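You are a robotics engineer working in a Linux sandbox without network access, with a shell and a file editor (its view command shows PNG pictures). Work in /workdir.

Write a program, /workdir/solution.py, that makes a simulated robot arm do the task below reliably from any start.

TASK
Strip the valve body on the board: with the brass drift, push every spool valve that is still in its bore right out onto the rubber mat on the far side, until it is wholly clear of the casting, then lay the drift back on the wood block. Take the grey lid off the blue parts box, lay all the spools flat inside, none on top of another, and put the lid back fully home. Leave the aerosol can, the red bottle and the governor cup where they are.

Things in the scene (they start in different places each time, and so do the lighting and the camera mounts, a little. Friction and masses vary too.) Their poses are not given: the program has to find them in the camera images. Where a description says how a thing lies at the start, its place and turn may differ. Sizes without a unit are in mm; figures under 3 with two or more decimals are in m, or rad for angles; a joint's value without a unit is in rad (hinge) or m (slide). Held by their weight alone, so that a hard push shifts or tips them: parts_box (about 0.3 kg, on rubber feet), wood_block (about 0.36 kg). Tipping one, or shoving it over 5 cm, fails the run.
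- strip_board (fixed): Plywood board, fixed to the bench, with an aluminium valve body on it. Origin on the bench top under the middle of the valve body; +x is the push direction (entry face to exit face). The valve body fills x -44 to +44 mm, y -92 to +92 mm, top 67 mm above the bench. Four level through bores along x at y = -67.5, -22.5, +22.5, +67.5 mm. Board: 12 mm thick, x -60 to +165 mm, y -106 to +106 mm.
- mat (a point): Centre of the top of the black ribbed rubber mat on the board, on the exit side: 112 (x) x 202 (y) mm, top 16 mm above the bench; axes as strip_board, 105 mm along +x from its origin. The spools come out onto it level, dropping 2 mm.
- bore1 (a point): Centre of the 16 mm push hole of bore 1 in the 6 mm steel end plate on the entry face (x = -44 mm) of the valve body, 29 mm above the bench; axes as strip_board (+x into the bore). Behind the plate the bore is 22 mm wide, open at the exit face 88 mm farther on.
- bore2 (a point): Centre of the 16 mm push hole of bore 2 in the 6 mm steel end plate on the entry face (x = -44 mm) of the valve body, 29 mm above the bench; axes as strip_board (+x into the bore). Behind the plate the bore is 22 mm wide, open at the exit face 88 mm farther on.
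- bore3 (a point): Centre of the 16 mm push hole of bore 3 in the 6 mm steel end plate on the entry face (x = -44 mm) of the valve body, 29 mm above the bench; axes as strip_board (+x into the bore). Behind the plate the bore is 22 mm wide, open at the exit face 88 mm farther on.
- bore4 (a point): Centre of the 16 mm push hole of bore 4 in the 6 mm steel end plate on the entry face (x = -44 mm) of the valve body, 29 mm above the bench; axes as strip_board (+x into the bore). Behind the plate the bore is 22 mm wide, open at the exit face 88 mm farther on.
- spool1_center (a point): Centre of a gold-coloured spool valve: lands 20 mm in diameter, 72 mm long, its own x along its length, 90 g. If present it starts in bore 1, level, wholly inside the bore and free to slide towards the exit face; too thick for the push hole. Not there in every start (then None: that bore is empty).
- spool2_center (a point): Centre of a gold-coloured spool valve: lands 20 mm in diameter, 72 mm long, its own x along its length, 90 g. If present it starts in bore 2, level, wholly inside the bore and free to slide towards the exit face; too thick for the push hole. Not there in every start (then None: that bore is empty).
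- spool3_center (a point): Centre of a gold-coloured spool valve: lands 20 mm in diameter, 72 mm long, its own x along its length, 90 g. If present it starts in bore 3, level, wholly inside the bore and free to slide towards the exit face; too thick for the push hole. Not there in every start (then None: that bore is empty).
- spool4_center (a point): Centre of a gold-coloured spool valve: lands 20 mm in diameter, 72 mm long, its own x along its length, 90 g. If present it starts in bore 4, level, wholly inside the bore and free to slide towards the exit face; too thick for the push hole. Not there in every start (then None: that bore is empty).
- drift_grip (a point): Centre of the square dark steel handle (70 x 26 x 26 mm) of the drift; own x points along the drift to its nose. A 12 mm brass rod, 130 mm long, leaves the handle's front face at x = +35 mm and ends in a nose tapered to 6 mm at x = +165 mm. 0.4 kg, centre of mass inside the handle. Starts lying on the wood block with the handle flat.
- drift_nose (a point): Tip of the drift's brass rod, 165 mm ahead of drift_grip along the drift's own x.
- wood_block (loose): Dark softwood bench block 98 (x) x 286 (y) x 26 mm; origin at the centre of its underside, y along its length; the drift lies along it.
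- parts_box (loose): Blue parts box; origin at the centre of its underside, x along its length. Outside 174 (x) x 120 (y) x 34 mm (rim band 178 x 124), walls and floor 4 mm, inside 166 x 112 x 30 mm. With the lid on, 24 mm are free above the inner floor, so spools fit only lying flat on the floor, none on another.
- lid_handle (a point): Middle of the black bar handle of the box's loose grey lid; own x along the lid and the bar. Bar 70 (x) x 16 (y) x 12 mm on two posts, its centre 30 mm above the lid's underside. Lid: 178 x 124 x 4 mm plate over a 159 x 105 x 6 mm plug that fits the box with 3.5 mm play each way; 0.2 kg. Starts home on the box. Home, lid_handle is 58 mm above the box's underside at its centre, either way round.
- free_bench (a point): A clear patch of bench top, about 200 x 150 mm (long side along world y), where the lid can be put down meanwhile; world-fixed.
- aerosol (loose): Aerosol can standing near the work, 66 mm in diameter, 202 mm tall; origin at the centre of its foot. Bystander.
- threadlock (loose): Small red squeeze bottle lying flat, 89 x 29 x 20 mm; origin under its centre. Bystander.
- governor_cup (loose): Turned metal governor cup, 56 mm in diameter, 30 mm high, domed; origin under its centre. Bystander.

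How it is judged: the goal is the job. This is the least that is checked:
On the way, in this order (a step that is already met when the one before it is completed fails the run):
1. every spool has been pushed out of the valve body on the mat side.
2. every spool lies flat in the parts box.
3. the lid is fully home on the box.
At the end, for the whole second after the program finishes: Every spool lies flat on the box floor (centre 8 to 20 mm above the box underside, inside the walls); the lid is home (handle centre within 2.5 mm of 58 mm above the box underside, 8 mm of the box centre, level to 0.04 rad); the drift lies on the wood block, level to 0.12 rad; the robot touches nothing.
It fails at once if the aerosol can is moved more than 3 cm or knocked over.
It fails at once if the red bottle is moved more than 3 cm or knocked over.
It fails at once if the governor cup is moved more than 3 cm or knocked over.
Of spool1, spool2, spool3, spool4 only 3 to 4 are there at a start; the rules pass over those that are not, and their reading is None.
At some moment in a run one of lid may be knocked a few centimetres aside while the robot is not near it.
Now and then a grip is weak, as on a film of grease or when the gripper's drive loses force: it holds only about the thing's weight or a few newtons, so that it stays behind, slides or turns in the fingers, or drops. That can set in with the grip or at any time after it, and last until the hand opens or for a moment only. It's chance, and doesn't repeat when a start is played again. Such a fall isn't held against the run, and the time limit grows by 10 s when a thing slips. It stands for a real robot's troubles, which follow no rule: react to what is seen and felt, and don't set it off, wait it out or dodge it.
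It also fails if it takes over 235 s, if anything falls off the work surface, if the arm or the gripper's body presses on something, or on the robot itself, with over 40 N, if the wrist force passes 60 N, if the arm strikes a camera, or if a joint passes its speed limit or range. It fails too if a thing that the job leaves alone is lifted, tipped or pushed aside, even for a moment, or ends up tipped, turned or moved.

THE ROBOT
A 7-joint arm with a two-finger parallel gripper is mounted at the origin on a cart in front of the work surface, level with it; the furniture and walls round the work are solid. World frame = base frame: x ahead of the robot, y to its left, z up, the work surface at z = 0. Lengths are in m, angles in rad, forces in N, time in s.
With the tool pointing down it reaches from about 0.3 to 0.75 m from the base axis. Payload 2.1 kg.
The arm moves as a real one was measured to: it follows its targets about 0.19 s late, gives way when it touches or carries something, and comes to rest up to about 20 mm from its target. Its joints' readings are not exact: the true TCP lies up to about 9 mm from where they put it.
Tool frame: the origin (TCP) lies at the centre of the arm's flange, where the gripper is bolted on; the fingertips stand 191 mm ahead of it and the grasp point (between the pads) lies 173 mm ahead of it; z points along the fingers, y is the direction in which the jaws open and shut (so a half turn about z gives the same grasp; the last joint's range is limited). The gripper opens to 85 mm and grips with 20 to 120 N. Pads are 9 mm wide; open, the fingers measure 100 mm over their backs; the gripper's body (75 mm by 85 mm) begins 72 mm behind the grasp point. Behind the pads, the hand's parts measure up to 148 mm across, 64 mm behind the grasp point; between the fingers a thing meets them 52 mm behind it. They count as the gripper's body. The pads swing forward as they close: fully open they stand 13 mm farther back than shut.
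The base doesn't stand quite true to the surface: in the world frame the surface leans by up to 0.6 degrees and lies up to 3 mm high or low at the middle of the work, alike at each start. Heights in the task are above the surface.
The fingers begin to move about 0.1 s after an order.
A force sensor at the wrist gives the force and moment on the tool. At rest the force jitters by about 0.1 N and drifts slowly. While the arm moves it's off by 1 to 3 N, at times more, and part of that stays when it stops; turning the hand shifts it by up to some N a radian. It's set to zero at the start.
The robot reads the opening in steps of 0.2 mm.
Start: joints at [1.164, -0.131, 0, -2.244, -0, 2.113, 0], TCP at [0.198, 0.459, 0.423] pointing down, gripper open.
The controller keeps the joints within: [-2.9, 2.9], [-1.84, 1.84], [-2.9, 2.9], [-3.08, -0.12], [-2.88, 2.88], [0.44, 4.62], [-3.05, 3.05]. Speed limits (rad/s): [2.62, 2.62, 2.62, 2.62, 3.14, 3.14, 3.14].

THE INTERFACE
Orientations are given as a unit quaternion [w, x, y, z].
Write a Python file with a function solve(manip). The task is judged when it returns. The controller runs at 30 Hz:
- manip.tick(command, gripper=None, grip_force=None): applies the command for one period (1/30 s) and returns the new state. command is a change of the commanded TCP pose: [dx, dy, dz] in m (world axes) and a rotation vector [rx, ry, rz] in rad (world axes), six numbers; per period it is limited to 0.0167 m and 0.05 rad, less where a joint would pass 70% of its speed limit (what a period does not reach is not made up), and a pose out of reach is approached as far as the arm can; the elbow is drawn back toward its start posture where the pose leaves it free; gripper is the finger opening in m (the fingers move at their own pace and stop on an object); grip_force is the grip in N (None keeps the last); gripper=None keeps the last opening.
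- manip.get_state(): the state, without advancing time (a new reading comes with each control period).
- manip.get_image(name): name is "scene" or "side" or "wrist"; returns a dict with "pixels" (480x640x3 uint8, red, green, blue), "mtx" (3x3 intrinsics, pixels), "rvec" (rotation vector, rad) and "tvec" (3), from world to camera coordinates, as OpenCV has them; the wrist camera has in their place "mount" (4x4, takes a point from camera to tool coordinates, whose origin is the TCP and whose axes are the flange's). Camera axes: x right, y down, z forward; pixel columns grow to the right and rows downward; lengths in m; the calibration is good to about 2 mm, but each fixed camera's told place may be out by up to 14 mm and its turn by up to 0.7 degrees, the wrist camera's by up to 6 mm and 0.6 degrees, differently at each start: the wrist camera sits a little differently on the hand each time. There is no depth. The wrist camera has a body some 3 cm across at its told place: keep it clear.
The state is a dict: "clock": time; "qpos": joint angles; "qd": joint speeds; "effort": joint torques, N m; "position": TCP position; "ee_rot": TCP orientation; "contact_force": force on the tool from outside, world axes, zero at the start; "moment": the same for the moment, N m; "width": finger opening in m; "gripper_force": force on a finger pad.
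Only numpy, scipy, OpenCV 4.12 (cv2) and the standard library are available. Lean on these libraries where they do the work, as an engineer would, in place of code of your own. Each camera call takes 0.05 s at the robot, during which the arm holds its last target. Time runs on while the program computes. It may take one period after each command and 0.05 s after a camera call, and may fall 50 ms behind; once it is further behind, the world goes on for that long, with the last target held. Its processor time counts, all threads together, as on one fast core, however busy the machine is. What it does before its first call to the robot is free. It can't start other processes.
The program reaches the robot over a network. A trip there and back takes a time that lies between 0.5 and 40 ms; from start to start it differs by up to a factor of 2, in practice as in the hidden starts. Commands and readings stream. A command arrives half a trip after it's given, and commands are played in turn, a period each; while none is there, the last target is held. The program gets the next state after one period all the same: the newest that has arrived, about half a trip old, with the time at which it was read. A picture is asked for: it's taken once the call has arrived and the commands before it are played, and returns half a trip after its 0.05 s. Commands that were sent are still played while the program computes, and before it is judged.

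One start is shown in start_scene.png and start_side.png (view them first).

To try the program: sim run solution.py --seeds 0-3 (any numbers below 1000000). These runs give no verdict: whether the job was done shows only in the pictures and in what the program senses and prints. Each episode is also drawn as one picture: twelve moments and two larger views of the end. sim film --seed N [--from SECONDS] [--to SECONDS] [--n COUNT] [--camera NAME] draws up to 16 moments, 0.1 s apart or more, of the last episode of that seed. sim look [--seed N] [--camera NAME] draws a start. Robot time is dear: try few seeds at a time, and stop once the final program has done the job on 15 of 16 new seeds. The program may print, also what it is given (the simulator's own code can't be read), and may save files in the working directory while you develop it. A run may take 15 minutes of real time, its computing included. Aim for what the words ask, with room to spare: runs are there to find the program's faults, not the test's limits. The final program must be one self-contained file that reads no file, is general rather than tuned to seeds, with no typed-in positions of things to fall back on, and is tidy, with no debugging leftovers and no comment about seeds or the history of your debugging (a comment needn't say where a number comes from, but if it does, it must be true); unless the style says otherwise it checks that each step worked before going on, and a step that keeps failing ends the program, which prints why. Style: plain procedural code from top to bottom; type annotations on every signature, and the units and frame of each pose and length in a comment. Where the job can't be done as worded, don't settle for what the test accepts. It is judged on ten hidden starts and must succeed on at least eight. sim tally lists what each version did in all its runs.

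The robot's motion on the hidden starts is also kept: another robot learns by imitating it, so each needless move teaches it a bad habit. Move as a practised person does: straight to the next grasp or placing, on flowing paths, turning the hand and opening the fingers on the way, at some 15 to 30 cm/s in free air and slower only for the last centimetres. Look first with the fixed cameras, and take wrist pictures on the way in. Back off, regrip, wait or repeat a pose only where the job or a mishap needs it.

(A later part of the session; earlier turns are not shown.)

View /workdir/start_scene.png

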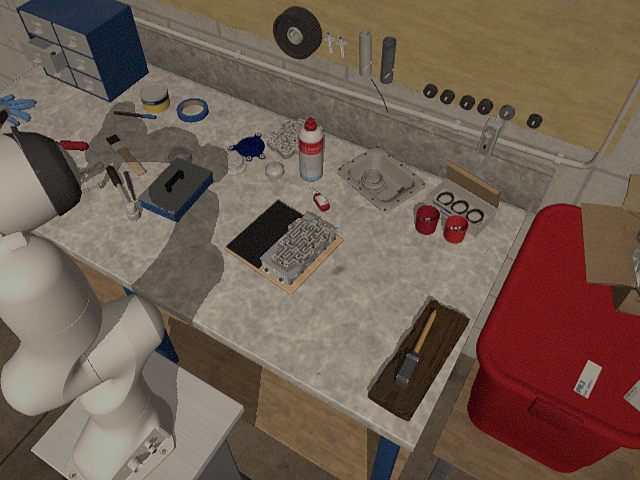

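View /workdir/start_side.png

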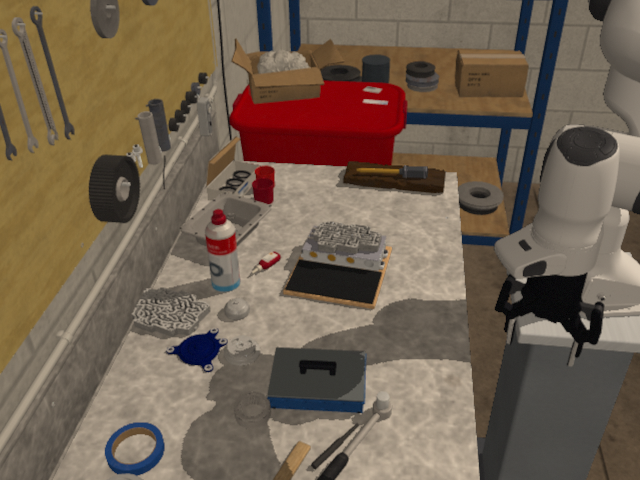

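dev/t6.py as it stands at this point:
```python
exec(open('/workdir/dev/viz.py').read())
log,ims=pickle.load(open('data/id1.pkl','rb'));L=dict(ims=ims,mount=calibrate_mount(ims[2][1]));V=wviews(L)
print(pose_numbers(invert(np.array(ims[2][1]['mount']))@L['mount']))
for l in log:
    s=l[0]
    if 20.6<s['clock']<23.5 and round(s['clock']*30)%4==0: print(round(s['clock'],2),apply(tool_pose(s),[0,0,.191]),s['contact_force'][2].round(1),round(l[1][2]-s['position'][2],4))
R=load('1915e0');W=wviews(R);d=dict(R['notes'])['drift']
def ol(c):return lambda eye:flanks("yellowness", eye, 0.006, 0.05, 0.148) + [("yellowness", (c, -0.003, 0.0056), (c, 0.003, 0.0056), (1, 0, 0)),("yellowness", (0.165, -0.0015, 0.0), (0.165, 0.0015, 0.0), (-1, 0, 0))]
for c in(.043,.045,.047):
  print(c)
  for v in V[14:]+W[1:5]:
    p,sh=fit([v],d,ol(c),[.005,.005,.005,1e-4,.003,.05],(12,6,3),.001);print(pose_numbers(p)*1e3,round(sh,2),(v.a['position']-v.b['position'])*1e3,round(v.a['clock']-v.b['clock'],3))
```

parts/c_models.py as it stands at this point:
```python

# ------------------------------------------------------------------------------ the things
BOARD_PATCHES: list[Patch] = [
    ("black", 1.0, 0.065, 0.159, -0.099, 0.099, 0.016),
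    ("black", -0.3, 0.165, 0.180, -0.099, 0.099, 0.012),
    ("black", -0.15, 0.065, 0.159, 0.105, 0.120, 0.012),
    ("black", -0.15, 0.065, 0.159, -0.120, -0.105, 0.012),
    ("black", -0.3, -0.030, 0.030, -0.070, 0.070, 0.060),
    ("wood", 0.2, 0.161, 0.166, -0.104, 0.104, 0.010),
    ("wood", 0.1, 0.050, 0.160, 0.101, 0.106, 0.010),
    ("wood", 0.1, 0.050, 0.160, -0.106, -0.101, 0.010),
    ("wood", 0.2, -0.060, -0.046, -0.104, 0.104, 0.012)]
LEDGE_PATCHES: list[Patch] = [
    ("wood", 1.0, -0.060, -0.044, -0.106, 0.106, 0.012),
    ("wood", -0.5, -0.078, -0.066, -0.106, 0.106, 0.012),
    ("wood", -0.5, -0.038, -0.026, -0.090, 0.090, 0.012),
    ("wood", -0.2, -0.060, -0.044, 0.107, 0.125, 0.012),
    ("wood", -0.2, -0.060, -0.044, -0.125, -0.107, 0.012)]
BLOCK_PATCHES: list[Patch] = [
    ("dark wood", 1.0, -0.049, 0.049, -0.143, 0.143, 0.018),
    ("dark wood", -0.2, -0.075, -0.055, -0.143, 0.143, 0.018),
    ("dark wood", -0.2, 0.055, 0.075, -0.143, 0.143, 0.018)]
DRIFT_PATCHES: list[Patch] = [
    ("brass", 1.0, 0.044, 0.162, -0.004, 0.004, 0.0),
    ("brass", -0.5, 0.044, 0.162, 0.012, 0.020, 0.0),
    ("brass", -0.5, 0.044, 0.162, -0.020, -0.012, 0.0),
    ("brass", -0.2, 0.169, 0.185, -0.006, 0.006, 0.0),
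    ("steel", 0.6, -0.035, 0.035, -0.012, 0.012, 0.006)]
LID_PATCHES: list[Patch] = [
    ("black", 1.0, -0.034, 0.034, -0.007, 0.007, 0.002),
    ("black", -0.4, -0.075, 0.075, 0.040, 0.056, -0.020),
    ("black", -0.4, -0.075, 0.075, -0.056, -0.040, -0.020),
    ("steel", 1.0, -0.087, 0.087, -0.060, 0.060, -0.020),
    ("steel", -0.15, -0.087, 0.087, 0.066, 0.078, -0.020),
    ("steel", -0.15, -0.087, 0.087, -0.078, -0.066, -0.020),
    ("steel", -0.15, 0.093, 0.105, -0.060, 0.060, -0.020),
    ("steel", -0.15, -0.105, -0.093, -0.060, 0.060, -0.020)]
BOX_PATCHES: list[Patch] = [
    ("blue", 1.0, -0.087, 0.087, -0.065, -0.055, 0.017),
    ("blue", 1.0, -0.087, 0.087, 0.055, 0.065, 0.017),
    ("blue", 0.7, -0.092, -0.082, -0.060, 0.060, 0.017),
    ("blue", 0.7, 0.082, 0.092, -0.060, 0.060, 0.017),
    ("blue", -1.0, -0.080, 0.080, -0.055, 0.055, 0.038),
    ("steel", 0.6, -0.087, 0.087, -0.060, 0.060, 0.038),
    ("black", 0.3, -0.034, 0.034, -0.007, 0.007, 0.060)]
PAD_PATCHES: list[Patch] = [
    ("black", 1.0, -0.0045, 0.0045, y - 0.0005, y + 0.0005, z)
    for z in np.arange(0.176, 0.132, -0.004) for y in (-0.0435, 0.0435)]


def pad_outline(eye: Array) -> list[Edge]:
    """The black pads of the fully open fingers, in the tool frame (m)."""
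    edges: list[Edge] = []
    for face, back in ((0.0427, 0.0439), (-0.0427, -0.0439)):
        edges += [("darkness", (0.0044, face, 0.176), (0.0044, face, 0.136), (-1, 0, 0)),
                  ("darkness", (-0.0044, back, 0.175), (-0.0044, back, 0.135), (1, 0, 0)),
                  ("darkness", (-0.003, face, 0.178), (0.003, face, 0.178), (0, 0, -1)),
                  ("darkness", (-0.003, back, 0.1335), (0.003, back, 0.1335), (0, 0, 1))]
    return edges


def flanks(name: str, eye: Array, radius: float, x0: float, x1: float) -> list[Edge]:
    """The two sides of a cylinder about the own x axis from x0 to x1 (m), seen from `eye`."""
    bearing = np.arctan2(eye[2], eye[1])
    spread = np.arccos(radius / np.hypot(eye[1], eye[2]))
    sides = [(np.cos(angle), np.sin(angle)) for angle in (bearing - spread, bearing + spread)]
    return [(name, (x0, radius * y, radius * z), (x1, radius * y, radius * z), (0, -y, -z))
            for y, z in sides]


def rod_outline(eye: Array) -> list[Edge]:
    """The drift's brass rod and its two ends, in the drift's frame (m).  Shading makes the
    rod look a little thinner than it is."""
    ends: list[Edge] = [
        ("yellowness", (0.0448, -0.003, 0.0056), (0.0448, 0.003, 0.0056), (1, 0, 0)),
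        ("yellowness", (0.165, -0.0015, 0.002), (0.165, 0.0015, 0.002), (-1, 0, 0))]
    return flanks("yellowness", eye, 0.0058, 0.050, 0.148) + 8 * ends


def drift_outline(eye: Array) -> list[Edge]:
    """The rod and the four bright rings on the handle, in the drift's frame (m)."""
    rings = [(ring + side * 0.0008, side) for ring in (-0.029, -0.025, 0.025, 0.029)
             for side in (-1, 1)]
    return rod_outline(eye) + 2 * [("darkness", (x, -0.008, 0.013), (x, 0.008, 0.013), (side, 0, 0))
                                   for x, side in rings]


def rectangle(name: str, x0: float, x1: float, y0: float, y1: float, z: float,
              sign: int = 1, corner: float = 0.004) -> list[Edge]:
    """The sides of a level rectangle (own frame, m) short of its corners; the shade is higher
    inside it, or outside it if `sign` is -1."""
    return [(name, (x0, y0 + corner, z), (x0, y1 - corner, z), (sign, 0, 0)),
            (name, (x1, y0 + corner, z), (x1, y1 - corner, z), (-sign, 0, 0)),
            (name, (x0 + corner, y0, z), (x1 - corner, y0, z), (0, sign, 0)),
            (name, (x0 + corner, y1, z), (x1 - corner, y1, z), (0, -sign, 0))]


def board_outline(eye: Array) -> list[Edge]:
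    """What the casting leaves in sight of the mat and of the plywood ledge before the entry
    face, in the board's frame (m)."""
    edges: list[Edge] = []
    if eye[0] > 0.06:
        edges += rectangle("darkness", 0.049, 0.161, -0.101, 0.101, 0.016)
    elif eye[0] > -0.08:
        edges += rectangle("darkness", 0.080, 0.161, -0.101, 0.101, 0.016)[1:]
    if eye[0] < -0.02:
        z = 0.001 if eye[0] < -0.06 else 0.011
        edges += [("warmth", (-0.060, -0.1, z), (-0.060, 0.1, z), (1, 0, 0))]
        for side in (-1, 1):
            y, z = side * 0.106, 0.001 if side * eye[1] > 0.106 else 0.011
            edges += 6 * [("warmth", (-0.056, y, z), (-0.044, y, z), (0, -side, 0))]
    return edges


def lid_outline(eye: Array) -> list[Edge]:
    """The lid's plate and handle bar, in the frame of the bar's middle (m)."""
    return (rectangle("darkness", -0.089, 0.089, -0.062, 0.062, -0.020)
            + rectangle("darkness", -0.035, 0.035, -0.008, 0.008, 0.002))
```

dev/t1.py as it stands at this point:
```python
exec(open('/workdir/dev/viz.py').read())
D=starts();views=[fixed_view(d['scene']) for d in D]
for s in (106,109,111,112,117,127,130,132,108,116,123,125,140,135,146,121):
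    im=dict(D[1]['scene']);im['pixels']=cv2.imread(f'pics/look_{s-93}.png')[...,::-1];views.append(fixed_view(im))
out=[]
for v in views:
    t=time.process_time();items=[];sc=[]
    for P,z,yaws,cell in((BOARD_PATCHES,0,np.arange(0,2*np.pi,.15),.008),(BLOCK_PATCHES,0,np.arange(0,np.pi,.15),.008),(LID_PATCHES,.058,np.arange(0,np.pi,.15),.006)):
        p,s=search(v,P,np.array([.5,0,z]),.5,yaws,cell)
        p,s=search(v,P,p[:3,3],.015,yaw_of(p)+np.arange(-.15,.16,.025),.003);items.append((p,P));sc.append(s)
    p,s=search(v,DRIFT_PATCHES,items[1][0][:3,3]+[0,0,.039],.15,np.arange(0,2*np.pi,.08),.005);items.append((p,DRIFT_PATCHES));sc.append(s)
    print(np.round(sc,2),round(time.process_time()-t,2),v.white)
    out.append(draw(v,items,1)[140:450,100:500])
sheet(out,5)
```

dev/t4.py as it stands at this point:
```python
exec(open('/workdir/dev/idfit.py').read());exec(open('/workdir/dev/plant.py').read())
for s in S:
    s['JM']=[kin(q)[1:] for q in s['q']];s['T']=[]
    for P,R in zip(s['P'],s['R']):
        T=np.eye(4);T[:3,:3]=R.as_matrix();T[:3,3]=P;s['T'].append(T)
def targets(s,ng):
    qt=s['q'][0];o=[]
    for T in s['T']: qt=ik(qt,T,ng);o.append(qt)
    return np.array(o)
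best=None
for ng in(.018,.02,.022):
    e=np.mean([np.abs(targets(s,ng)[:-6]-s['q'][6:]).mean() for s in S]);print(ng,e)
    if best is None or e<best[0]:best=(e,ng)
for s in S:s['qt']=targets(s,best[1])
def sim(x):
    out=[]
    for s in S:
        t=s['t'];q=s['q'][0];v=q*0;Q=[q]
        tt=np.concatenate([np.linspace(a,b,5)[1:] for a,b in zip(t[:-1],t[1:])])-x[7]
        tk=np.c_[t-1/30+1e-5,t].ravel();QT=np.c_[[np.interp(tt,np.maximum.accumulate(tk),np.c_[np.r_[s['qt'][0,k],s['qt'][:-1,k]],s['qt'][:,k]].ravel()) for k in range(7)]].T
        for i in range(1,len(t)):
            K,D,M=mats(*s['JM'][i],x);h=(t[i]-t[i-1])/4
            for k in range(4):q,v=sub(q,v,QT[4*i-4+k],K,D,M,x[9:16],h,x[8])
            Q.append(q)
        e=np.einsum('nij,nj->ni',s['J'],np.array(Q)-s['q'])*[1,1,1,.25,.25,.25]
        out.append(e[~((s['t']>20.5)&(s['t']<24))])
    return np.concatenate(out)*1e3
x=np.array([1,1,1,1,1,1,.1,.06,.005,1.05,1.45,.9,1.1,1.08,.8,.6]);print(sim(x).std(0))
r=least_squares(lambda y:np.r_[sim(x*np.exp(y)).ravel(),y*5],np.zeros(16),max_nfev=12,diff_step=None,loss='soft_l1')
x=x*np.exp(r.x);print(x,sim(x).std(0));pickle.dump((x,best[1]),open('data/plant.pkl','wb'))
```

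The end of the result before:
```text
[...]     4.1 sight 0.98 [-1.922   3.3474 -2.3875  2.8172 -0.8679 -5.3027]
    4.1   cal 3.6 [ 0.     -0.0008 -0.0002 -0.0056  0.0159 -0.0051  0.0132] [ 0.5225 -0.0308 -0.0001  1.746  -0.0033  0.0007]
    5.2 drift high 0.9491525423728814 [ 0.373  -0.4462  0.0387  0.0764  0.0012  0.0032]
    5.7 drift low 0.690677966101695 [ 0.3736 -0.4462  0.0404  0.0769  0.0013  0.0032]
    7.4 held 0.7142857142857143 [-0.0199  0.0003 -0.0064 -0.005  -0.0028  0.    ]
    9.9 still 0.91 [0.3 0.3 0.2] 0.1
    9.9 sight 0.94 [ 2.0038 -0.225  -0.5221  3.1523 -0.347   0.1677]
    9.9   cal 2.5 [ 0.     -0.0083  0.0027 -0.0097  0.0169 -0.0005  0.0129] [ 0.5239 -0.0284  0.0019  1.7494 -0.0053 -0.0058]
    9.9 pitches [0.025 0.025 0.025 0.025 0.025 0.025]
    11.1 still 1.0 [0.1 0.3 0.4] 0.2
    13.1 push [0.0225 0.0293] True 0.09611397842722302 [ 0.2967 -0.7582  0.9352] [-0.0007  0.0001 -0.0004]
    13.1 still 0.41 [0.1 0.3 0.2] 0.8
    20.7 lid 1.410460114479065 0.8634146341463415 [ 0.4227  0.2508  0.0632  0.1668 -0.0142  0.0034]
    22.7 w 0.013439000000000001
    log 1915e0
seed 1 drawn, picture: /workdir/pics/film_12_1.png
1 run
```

```bash
cd /workdir; python3 - <<'E'
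exec(open('/workdir/dev/viz.py').read())
L=load('1915e0');V=wviews(L);curves(L)
print([round(v.t,1) for v in V])
sheet([draw(v,[],1) for i,v in enumerate(V) if i in(1,2,3,4,5,8,9,11,12,13,14,16)],3)
E
```

View /workdir/pics/m.png

View /workdir/pics/m2.png

```text
[0.1, 2.8, 3.3, 5.2, 5.7, 7.4, 9.9, 11.1, 13.1, 17.7, 20.7, 22.7, 24.7, 27.6, 28.4, 29.3, 29.8]
```

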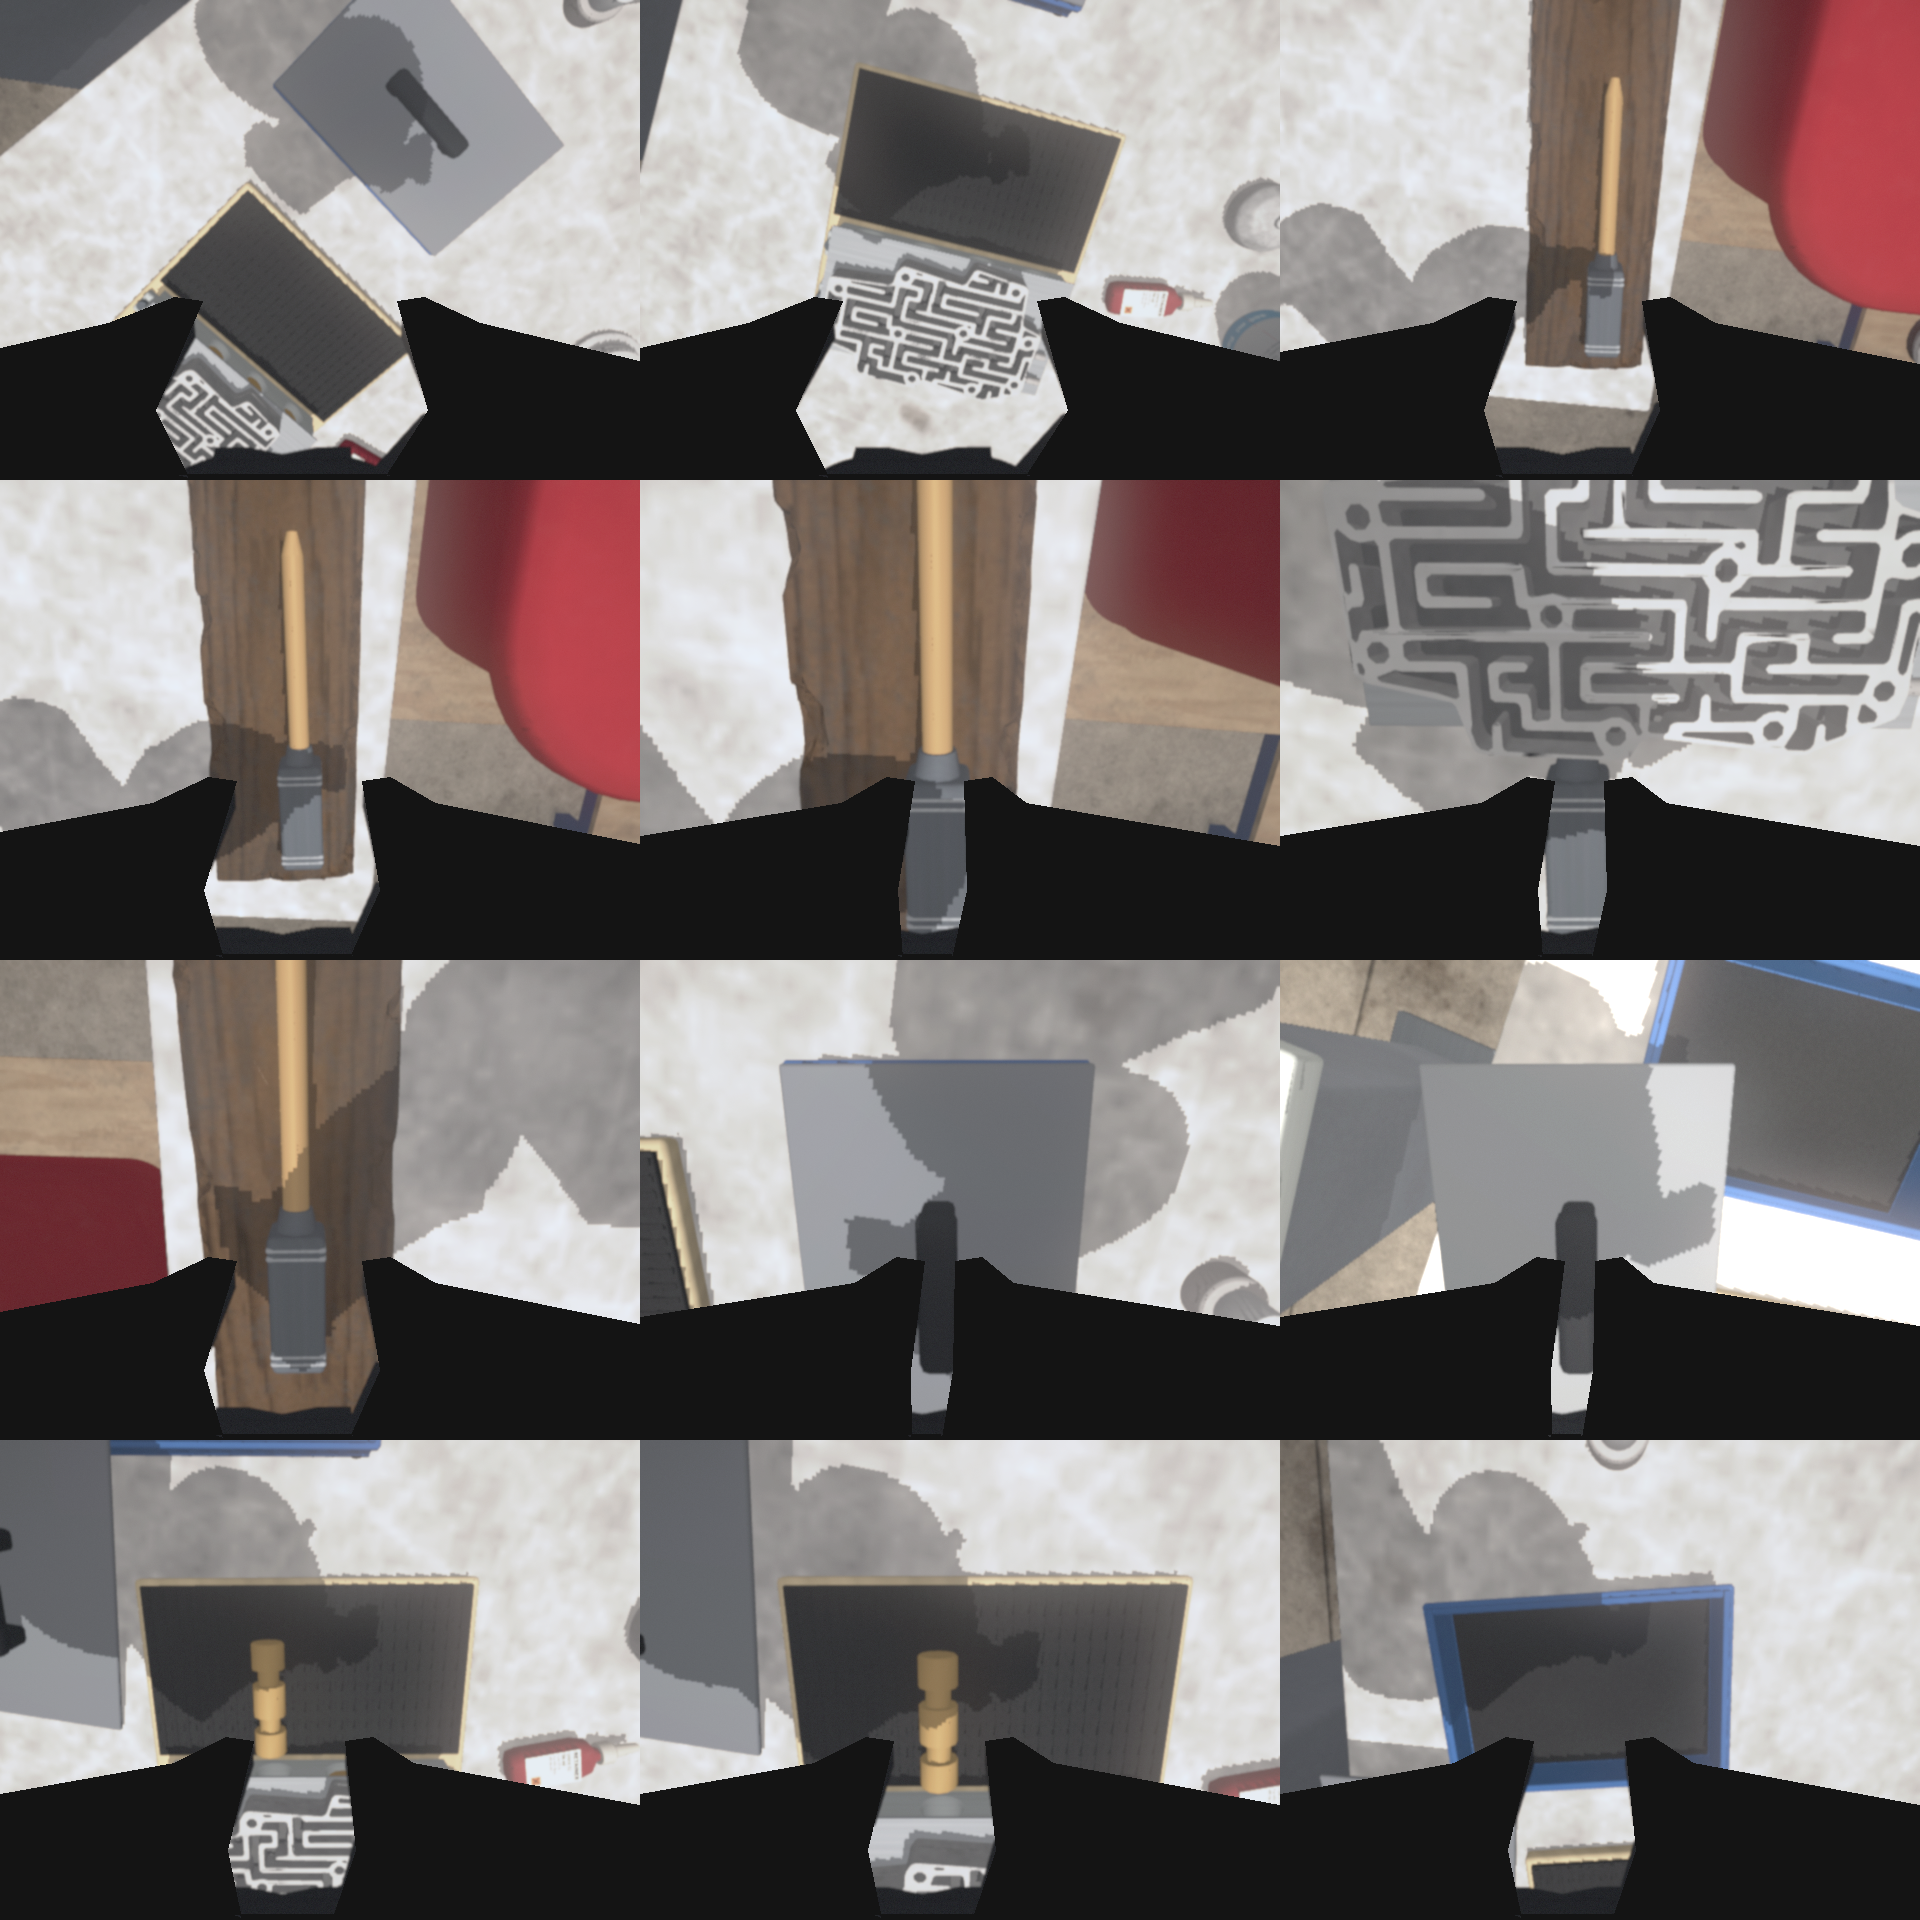

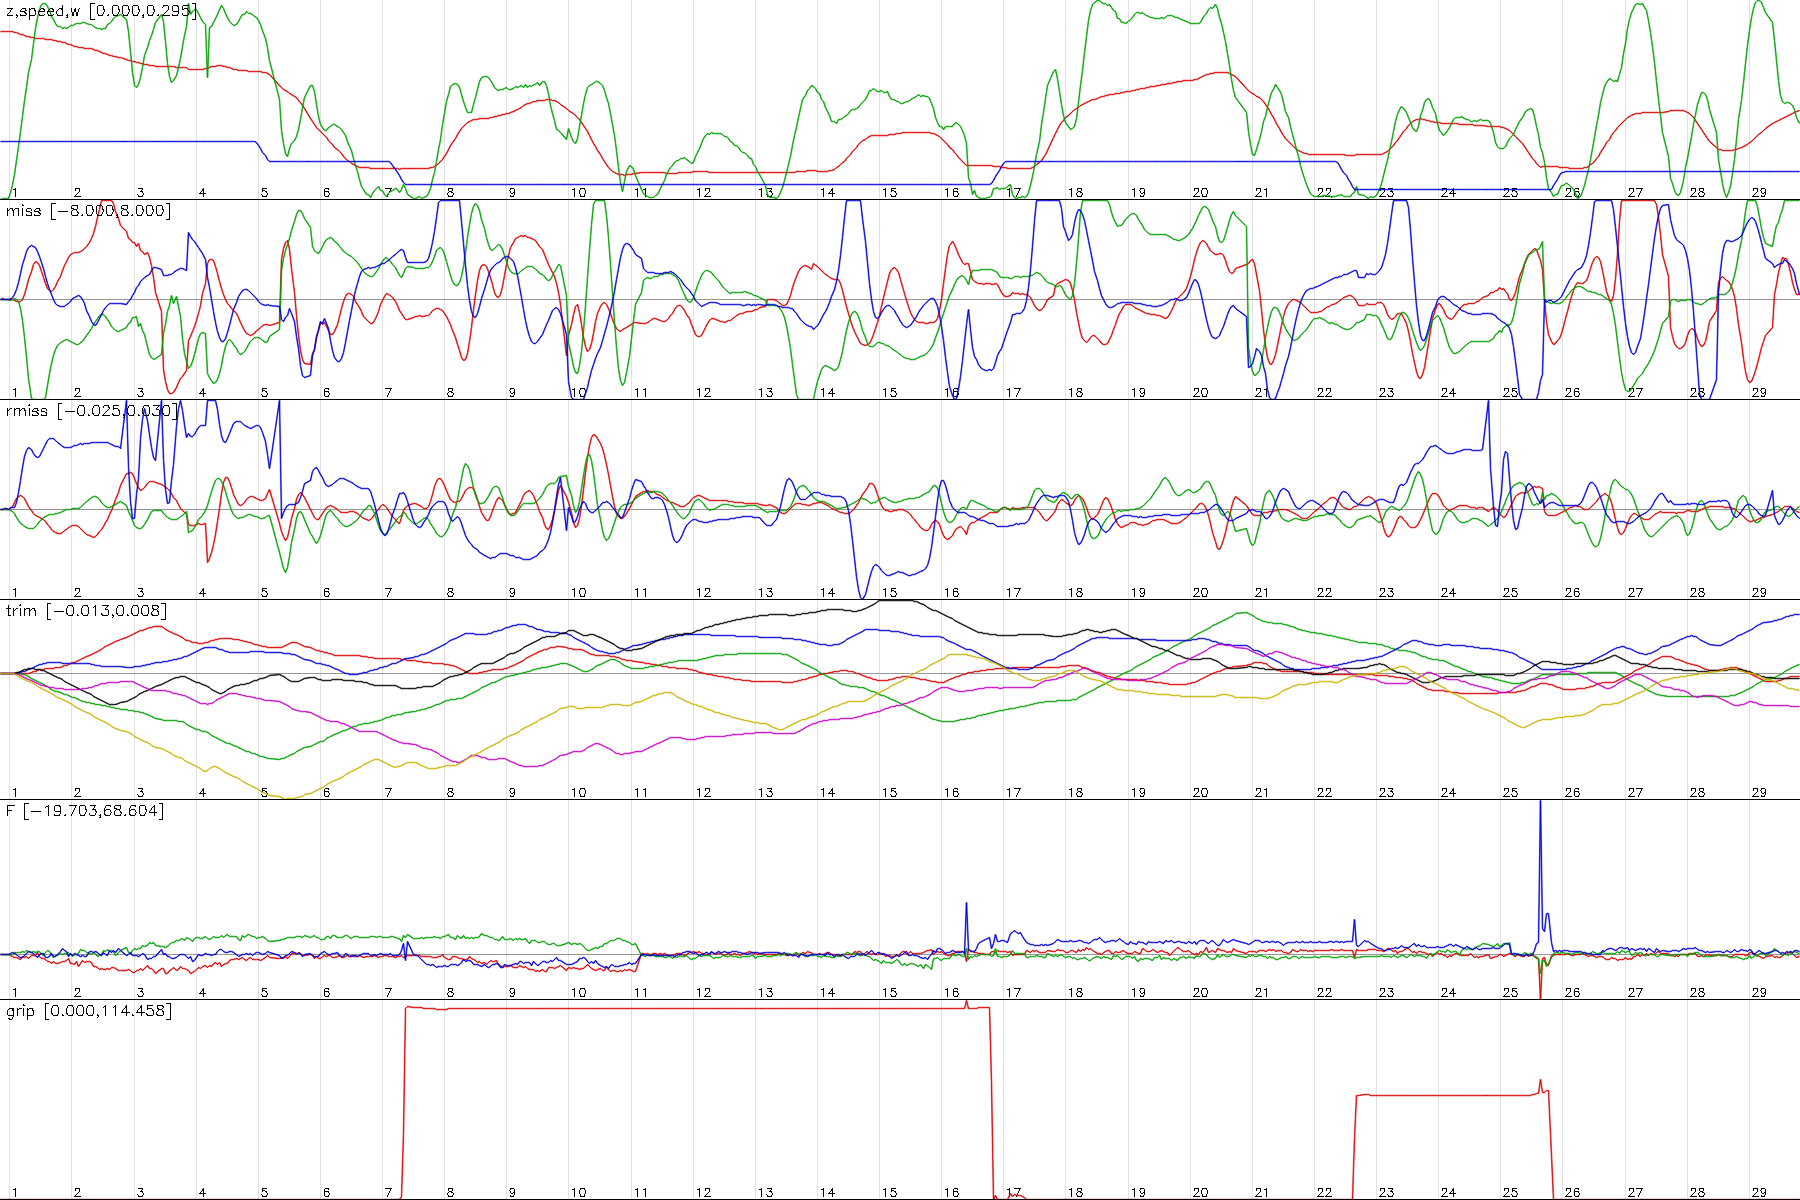

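```bash
cd /workdir; export OPENBLAS_NUM_THREADS=1; python3 - <<'E'
s=open('parts/c_models.py').read()
s=s.replace('''PAD_PATCHES''','''SPOOL_PATCHES: list[Patch] = [
    ("brass", 1.0, -0.035, 0.035, -0.007, 0.007, 0.0),
    ("brass", -0.2, -0.035, 0.035, 0.011, 0.014, 0.0),
    ("brass", -0.2, -0.035, 0.035, -0.014, -0.011, 0.0),
    ("brass", -0.2, 0.040, 0.050, -0.007, 0.007, 0.0),
    ("brass", -0.2, -0.050, -0.040, -0.007, 0.007, 0.0)]
CAN_PATCHES: list[Patch] = [
    ("red", 1.0, -0.024, 0.024, -0.024, 0.024, 0.140),
    ("red", 0.5, -0.010, 0.010, -0.010, 0.010, 0.198),
    ("red", -0.5, -0.030, 0.030, -0.030, 0.030, 0.030),
    ("blue", 0.3, -0.030, 0.030, -0.030, 0.030, -0.020)]
PAD_PATCHES''',1)
s+='''

def box_outline(eye: Array) -> list[Edge]:
    """The open box's rim and dark floor, in the box's frame (m)."""
    rim = rectangle("blueness", -0.089, 0.089, -0.062, 0.062, 0.0335)
    mouth = rectangle("blueness", -0.083, 0.083, -0.056, 0.056, 0.034, -1)
    floor = rectangle("blueness", -0.083, 0.083, -0.056, 0.056, 0.004, -1, 0.015)
    edges: list[Edge] = []
    for outer, upper, lower in zip(rim, mouth, floor):
        within = np.dot(eye - outer[1], outer[3])
        edges += [outer, lower] if within > 0.008 else [upper]
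    return edges


def spool_outline(eye: Array) -> list[Edge]:
    """A spool's three lands and its two ends, in its own frame (m)."""
    edges = [edge for x0, x1 in ((-0.034, -0.022), (-0.008, 0.008), (0.022, 0.034))
             for edge in flanks("yellowness", eye, 0.0097, x0, x1)]
    up = np.array([eye[1], eye[2]]) / np.hypot(eye[1], eye[2])
    for side in (-1, 1):
        y, z = 0.0097 * up * (-1 if side * eye[0] > 0.036 else 1)
        ends = [(side * 0.036, y + turn * up[1], z - turn * up[0]) for turn in (-0.003, 0.003)]
        edges += 3 * [("yellowness", *ends, (-side, 0, 0))]
    return edges
'''
open('parts/c_models.py','w').write(s)
E
cat > dev/t11.py <<'E'
exec(open('/workdir/dev/viz.py').read())
L=load('1915e0');V=wviews(L);b=make_pose(0.5239,-0.0284,0.0019,1.7494,-0.0053,-0.0058);out=[]
for v in V[13:15]:
    p,s=search(v,SPOOL_PATCHES,apply(b,[.09,.02,.026]),.03,around(1.75,.2,.05),.002);p,sh=fit([v],p,spool_outline,[.004,.004,.005,1e-4,.01,.05],spacing=.002);print(s,sh,pose_numbers(invert(b)@p));out.append(draw(v,[(p,spool_outline)],3)[300:1300,400:1400])
    q,sh=fit([v],b,board_outline,[.004,.004,.005,.01,.01,.05]);print(sh,pose_numbers(invert(b)@q))
for v in V[15:17]:
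    p,sh=fit([v],make_pose(.4227,.2508,.004,.1668),box_outline,[.004,.004,.005,.01,.01,.05]);print(sh,pose_numbers(p));out.append(draw(v,[(p,box_outline)],3)[300:1300,400:1400])
sheet(out,2)
D=starts();views=[fixed_view(x['scene']) for x in D]
for s in range(100,148):
    im=dict(D[1]['scene']);im['pixels']=cv2.imread(f'pics/look_{s-93}.png')[...,::-1];views.append(fixed_view(im))
out=[];r=[]
for i,v in enumerate(views):
    b=find_board(v,WORK_CENTRE,(.16,.25),around(0,np.pi,.25));c,s=search(v,CAN_PATCHES,apply(b,[.1,-.2,0]),.2,[.6],.004)
    q=apply(invert(b),c[:3,3]);r.append((round(np.hypot(max(abs(q[0]-.09)-.02,0),q[1]+.0675)-.033,3),i,round(s,2),q[:2].round(3)));out.append(draw(v,[(c@make_pose(),[("red",1,-.033,.033,-.033,.033,z) for z in(0,.2)])],2)[200:500,480:760])
print(*sorted(r)[:14],sep='\n');print(min(x[2] for x in r));sheet([out[x[1]] for x in sorted(r)[:14]],7,'pics/m2.png')
E
python3 dev/t11.py
```

View /workdir/pics/m.png

View /workdir/pics/m2.png

```text
0.705718994140625 0.86 [0.0919 0.0244 0.0289 0.0004 0.0049 0.0058]
0.9401197604790419 [-0.0004  0.0007  0.0007  0.0005 -0.0013 -0.0025]
0.6435264348983765 0.8793103448275862 [0.0911 0.0234 0.0279 0.0034 0.0034 0.0058]
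0.9391891891891891 [-0.0007 -0.0007  0.0013  0.0008 -0.0007  0.0026]
0.9154411764705882 [0.4236 0.2516 0.004  0.1645 0.0085 0.0104]
0.9862385321100917 [0.4233 0.2516 0.0041 0.1643 0.0019 0.0083]
(np.float64(0.063), 10, 1.07, array([ 0.171, -0.142]))
(np.float64(0.08), 17, 1.02, array([ 0.149, -0.174]))
(np.float64(0.086), 22, 1.07, array([ 0.073, -0.186]))
(np.float64(0.087), 36, 1.07, array([ 0.005, -0.168]))
(np.float64(0.09), 7, 0.34, array([-0.014, -0.158]))
(np.float64(0.097), 4, 1.08, array([ 0.056, -0.197]))
(np.float64(0.106), 15, 1.09, array([ 0.063, -0.206]))
(np.float64(0.108), 14, 1.07, array([-0.007, -0.185]))
(np.float64(0.109), 9, 1.09, array([ 0.056, -0.209]))
(np.float64(0.11), 24, 1.13, array([ 0.011, -0.198]))
(np.float64(0.111), 50, 1.12, array([-0.036, -0.165]))
(np.float64(0.112), 8, 1.09, array([ 0.127, -0.211]))
(np.float64(0.112), 42, 1.07, array([ 0.102, -0.212]))
(np.float64(0.118), 2, 1.08, array([-0.002, -0.2  ]))
0.23
```

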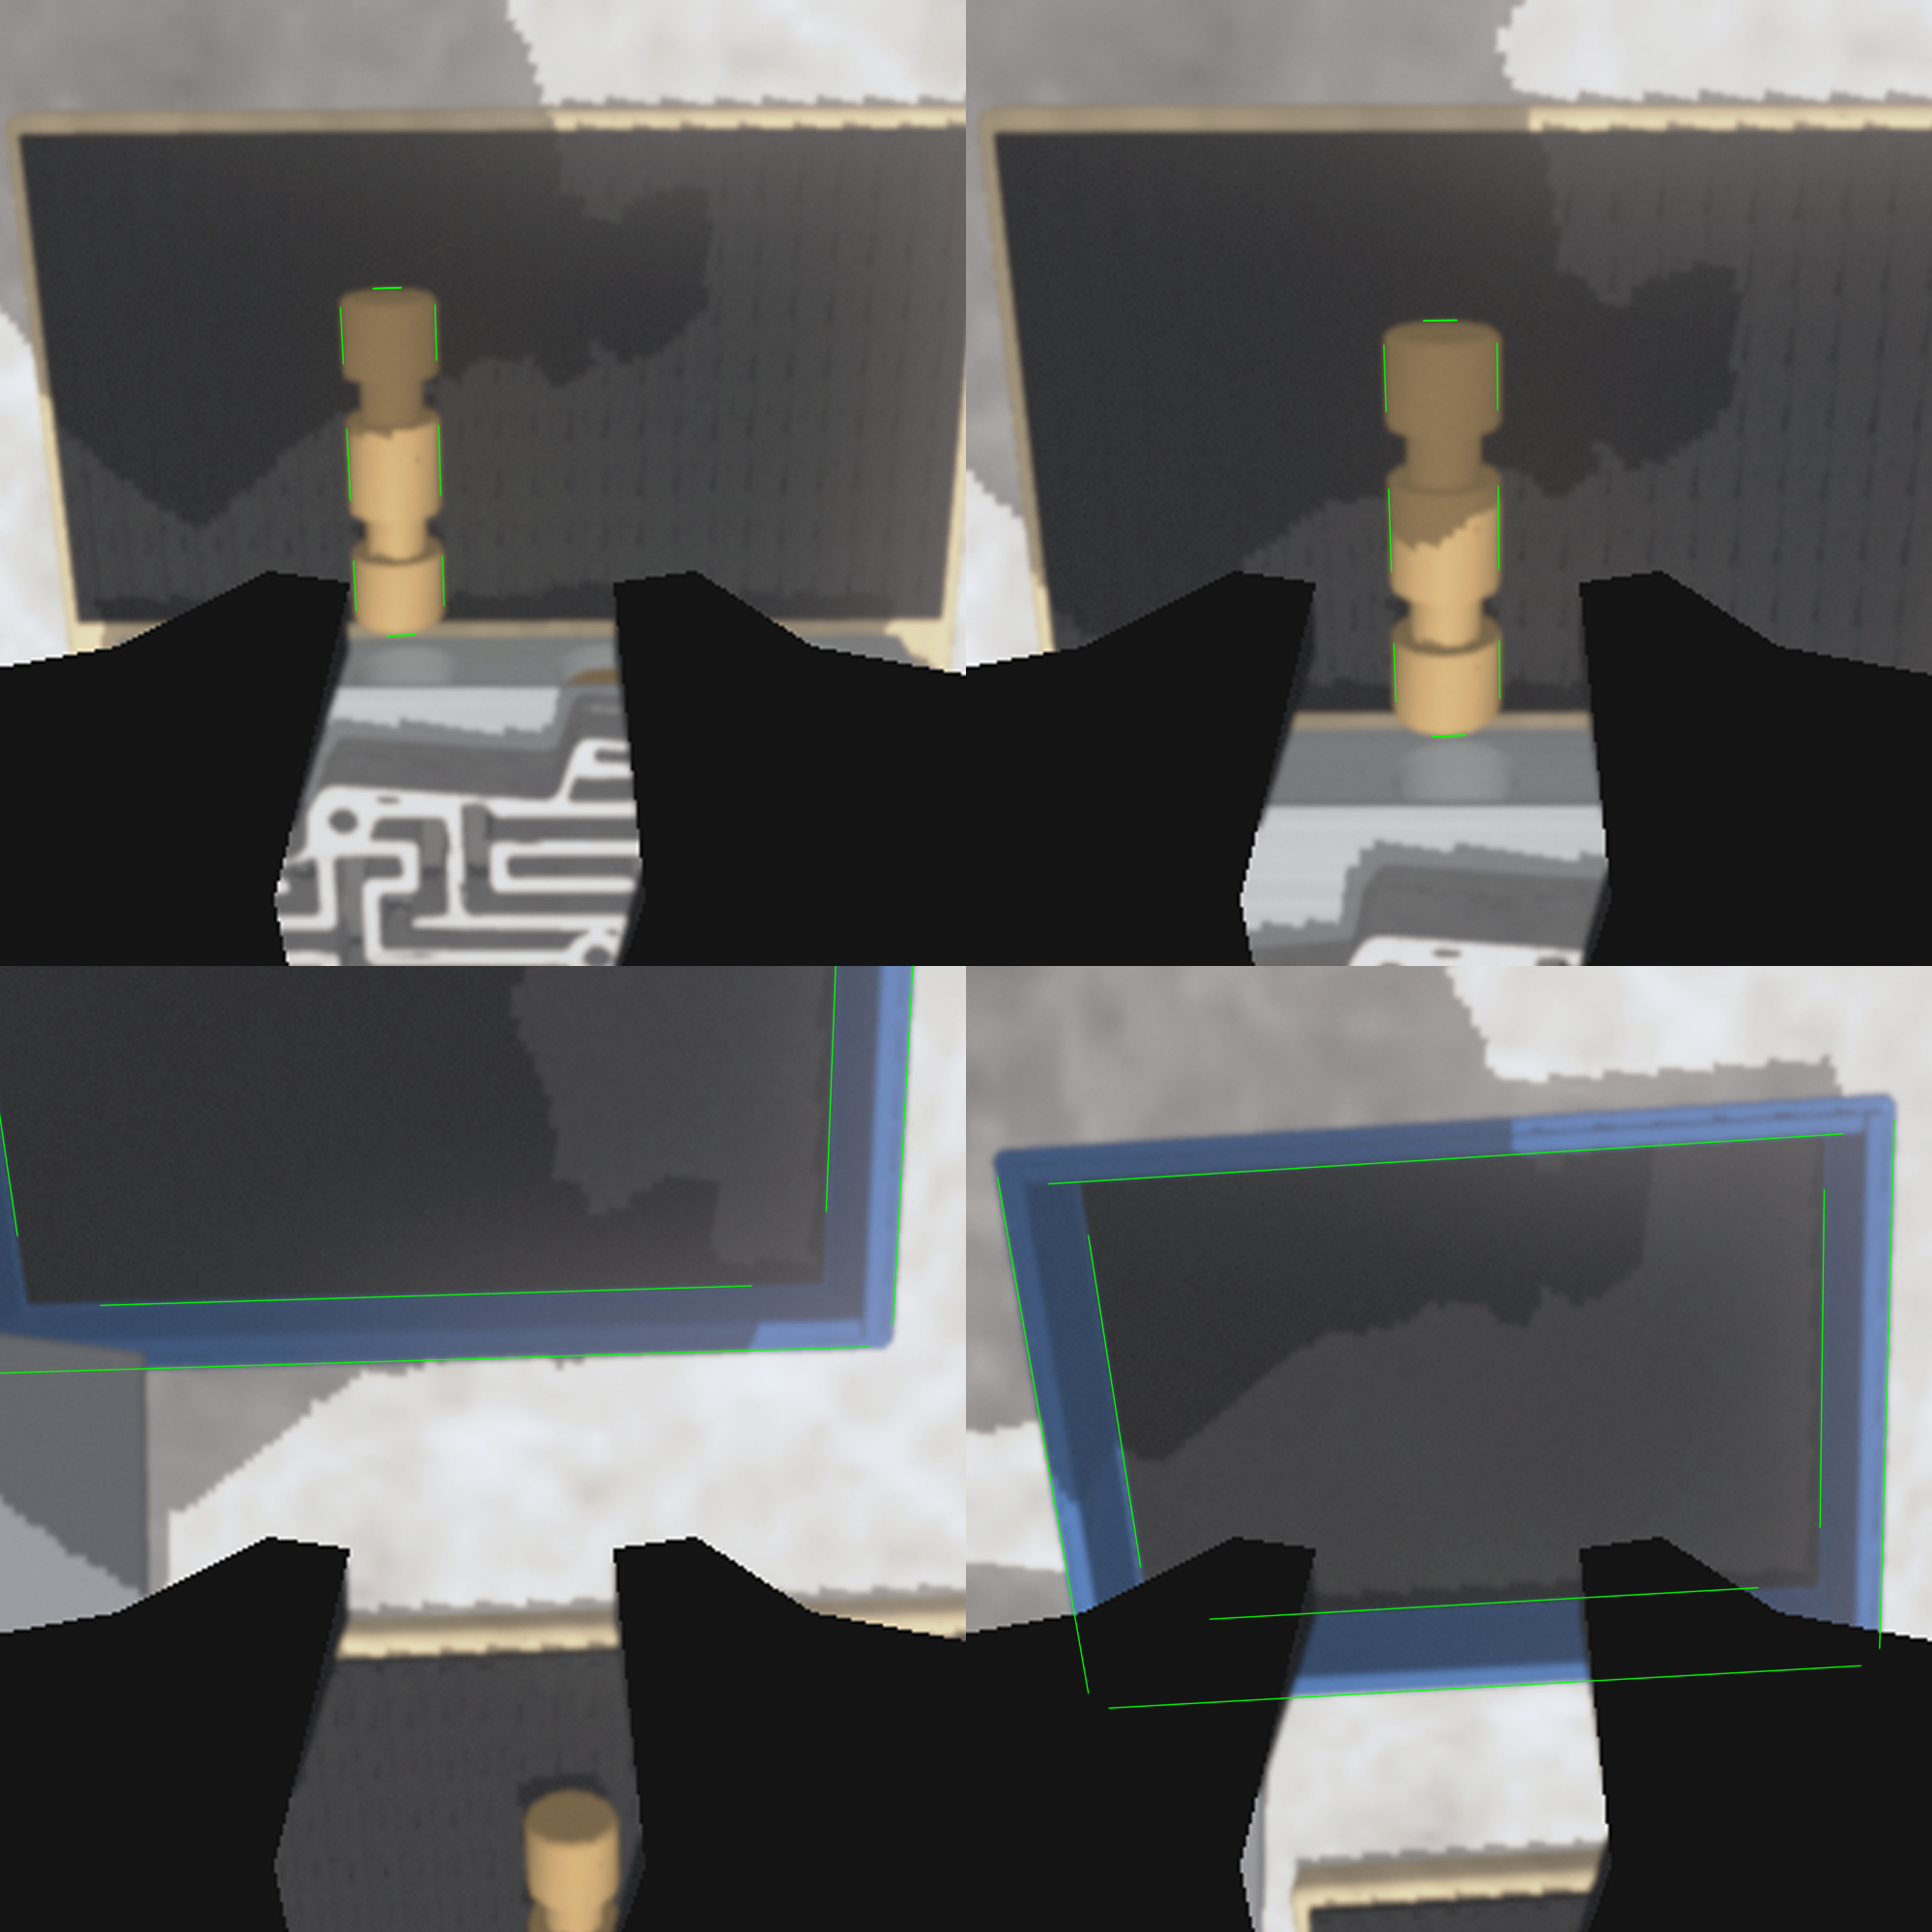

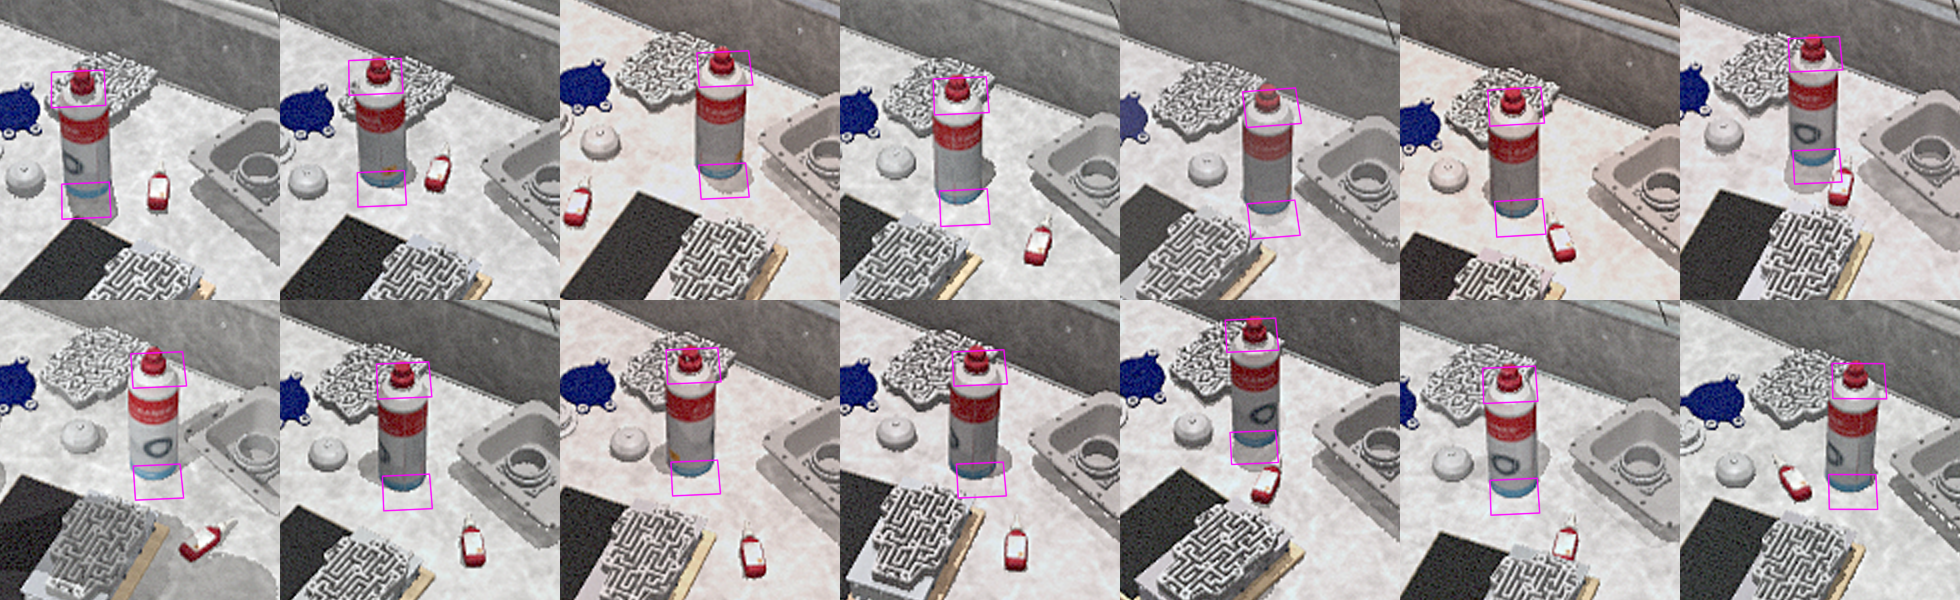

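```bash
cd /workdir; export OPENBLAS_NUM_THREADS=1; cat > dev/t12.py <<'E'
s_=open('/workdir/dev/t4.py').read();exec(s_[:s_.index('def sim')])
for s in S: s['eff']=np.abs(s['eff'])
def mats(J,M,x):
    K=J.T@(np.array([x[0]]*3+[x[1]]*3)[:,None]*J)+np.diag(KQ*x[2]);D=J.T@(np.array([x[3]]*3+[x[4]]*3)[:,None]*J)+np.diag(x[16:23])
    return K,D,M*x[5]+np.eye(7)*x[6]
def sim(x):
    out=[]
    for s in S:
        t=s['t'];q=s['q'][0];v=q*0;Q=[q]
        tt=np.concatenate([np.linspace(a,b,5)[1:] for a,b in zip(t[:-1],t[1:])])-x[7]
        tk=np.c_[t-1/30+1e-5,t].ravel();QT=np.c_[[np.interp(tt,np.maximum.accumulate(tk),np.c_[np.r_[s['qt'][0,k],s['qt'][:-1,k]],s['qt'][:,k]].ravel()) for k in range(7)]].T
        for i in range(1,len(t)):
            J,M=s['JM'][i];K,D,M=mats(J,M,x);h=(t[i]-t[i-1])/4
            for k in range(4):q,v=sub(q,v,QT[4*i-4+k]+x[25]*np.r_[0,1,0,0,0,0,0]*0,K,D,M,x[9:16]+x[23]*s['eff'][i],h,x[8],J[2]*(x[24]-2))
            Q.append(q)
        e=np.einsum('nij,nj->ni',s['J'],np.array(Q)-s['q'])*[1,1,1,.25,.25,.25]
        out.append(e[~((s['t']>19)&(s['t']<23))])
    return np.concatenate(out)*1e3
x=np.r_[380,9.6,.55,41,1.4,1,.04,.077,.001,1.09,.7,.76,.73,.51,.4,.33,KD*.73,.01,2,1]
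from multiprocessing import Pool
def f(y):return np.r_[sim(x*np.exp(y)).ravel(),y*4]
with Pool(4) as P:
    def jf(y):
        r=P.map(f,[y]+[y+1e-3*e for e in np.eye(len(y))]);return (np.array(r[1:])-r[0]).T/1e-3
    r=least_squares(f,np.zeros(len(x)),jf,max_nfev=14,loss='soft_l1')
x=x*np.exp(r.x);e=sim(x);print(x,e.std(0));pickle.dump(x,open('data/plant2.pkl','wb'));plot(np.arange(len(e))/30,[('e',e[:,:3]),('r',e[:,3:])],'pics/m.png')
E
python3 dev/t12.py
```

```text
[0. 0. 0.]
[0. 0. 0.]
0.018 0.017349100179267447
0.02 0.015463412067595921
0.022 0.01768511476779825
[360.1355  12.5916   0.5268  36.9206   1.8255   0.8715   0.0267   0.083    0.0003   0.7767   0.6471   0.5856   0.5587   0.5363   0.364    0.3868   4.3354   4.1302
   4.5537   2.9315   1.8042   1.3056   0.5823   0.0065   0.3434   1.    ] [0.4907 0.4101 0.6356 1.01   0.9571 0.283 ]
```

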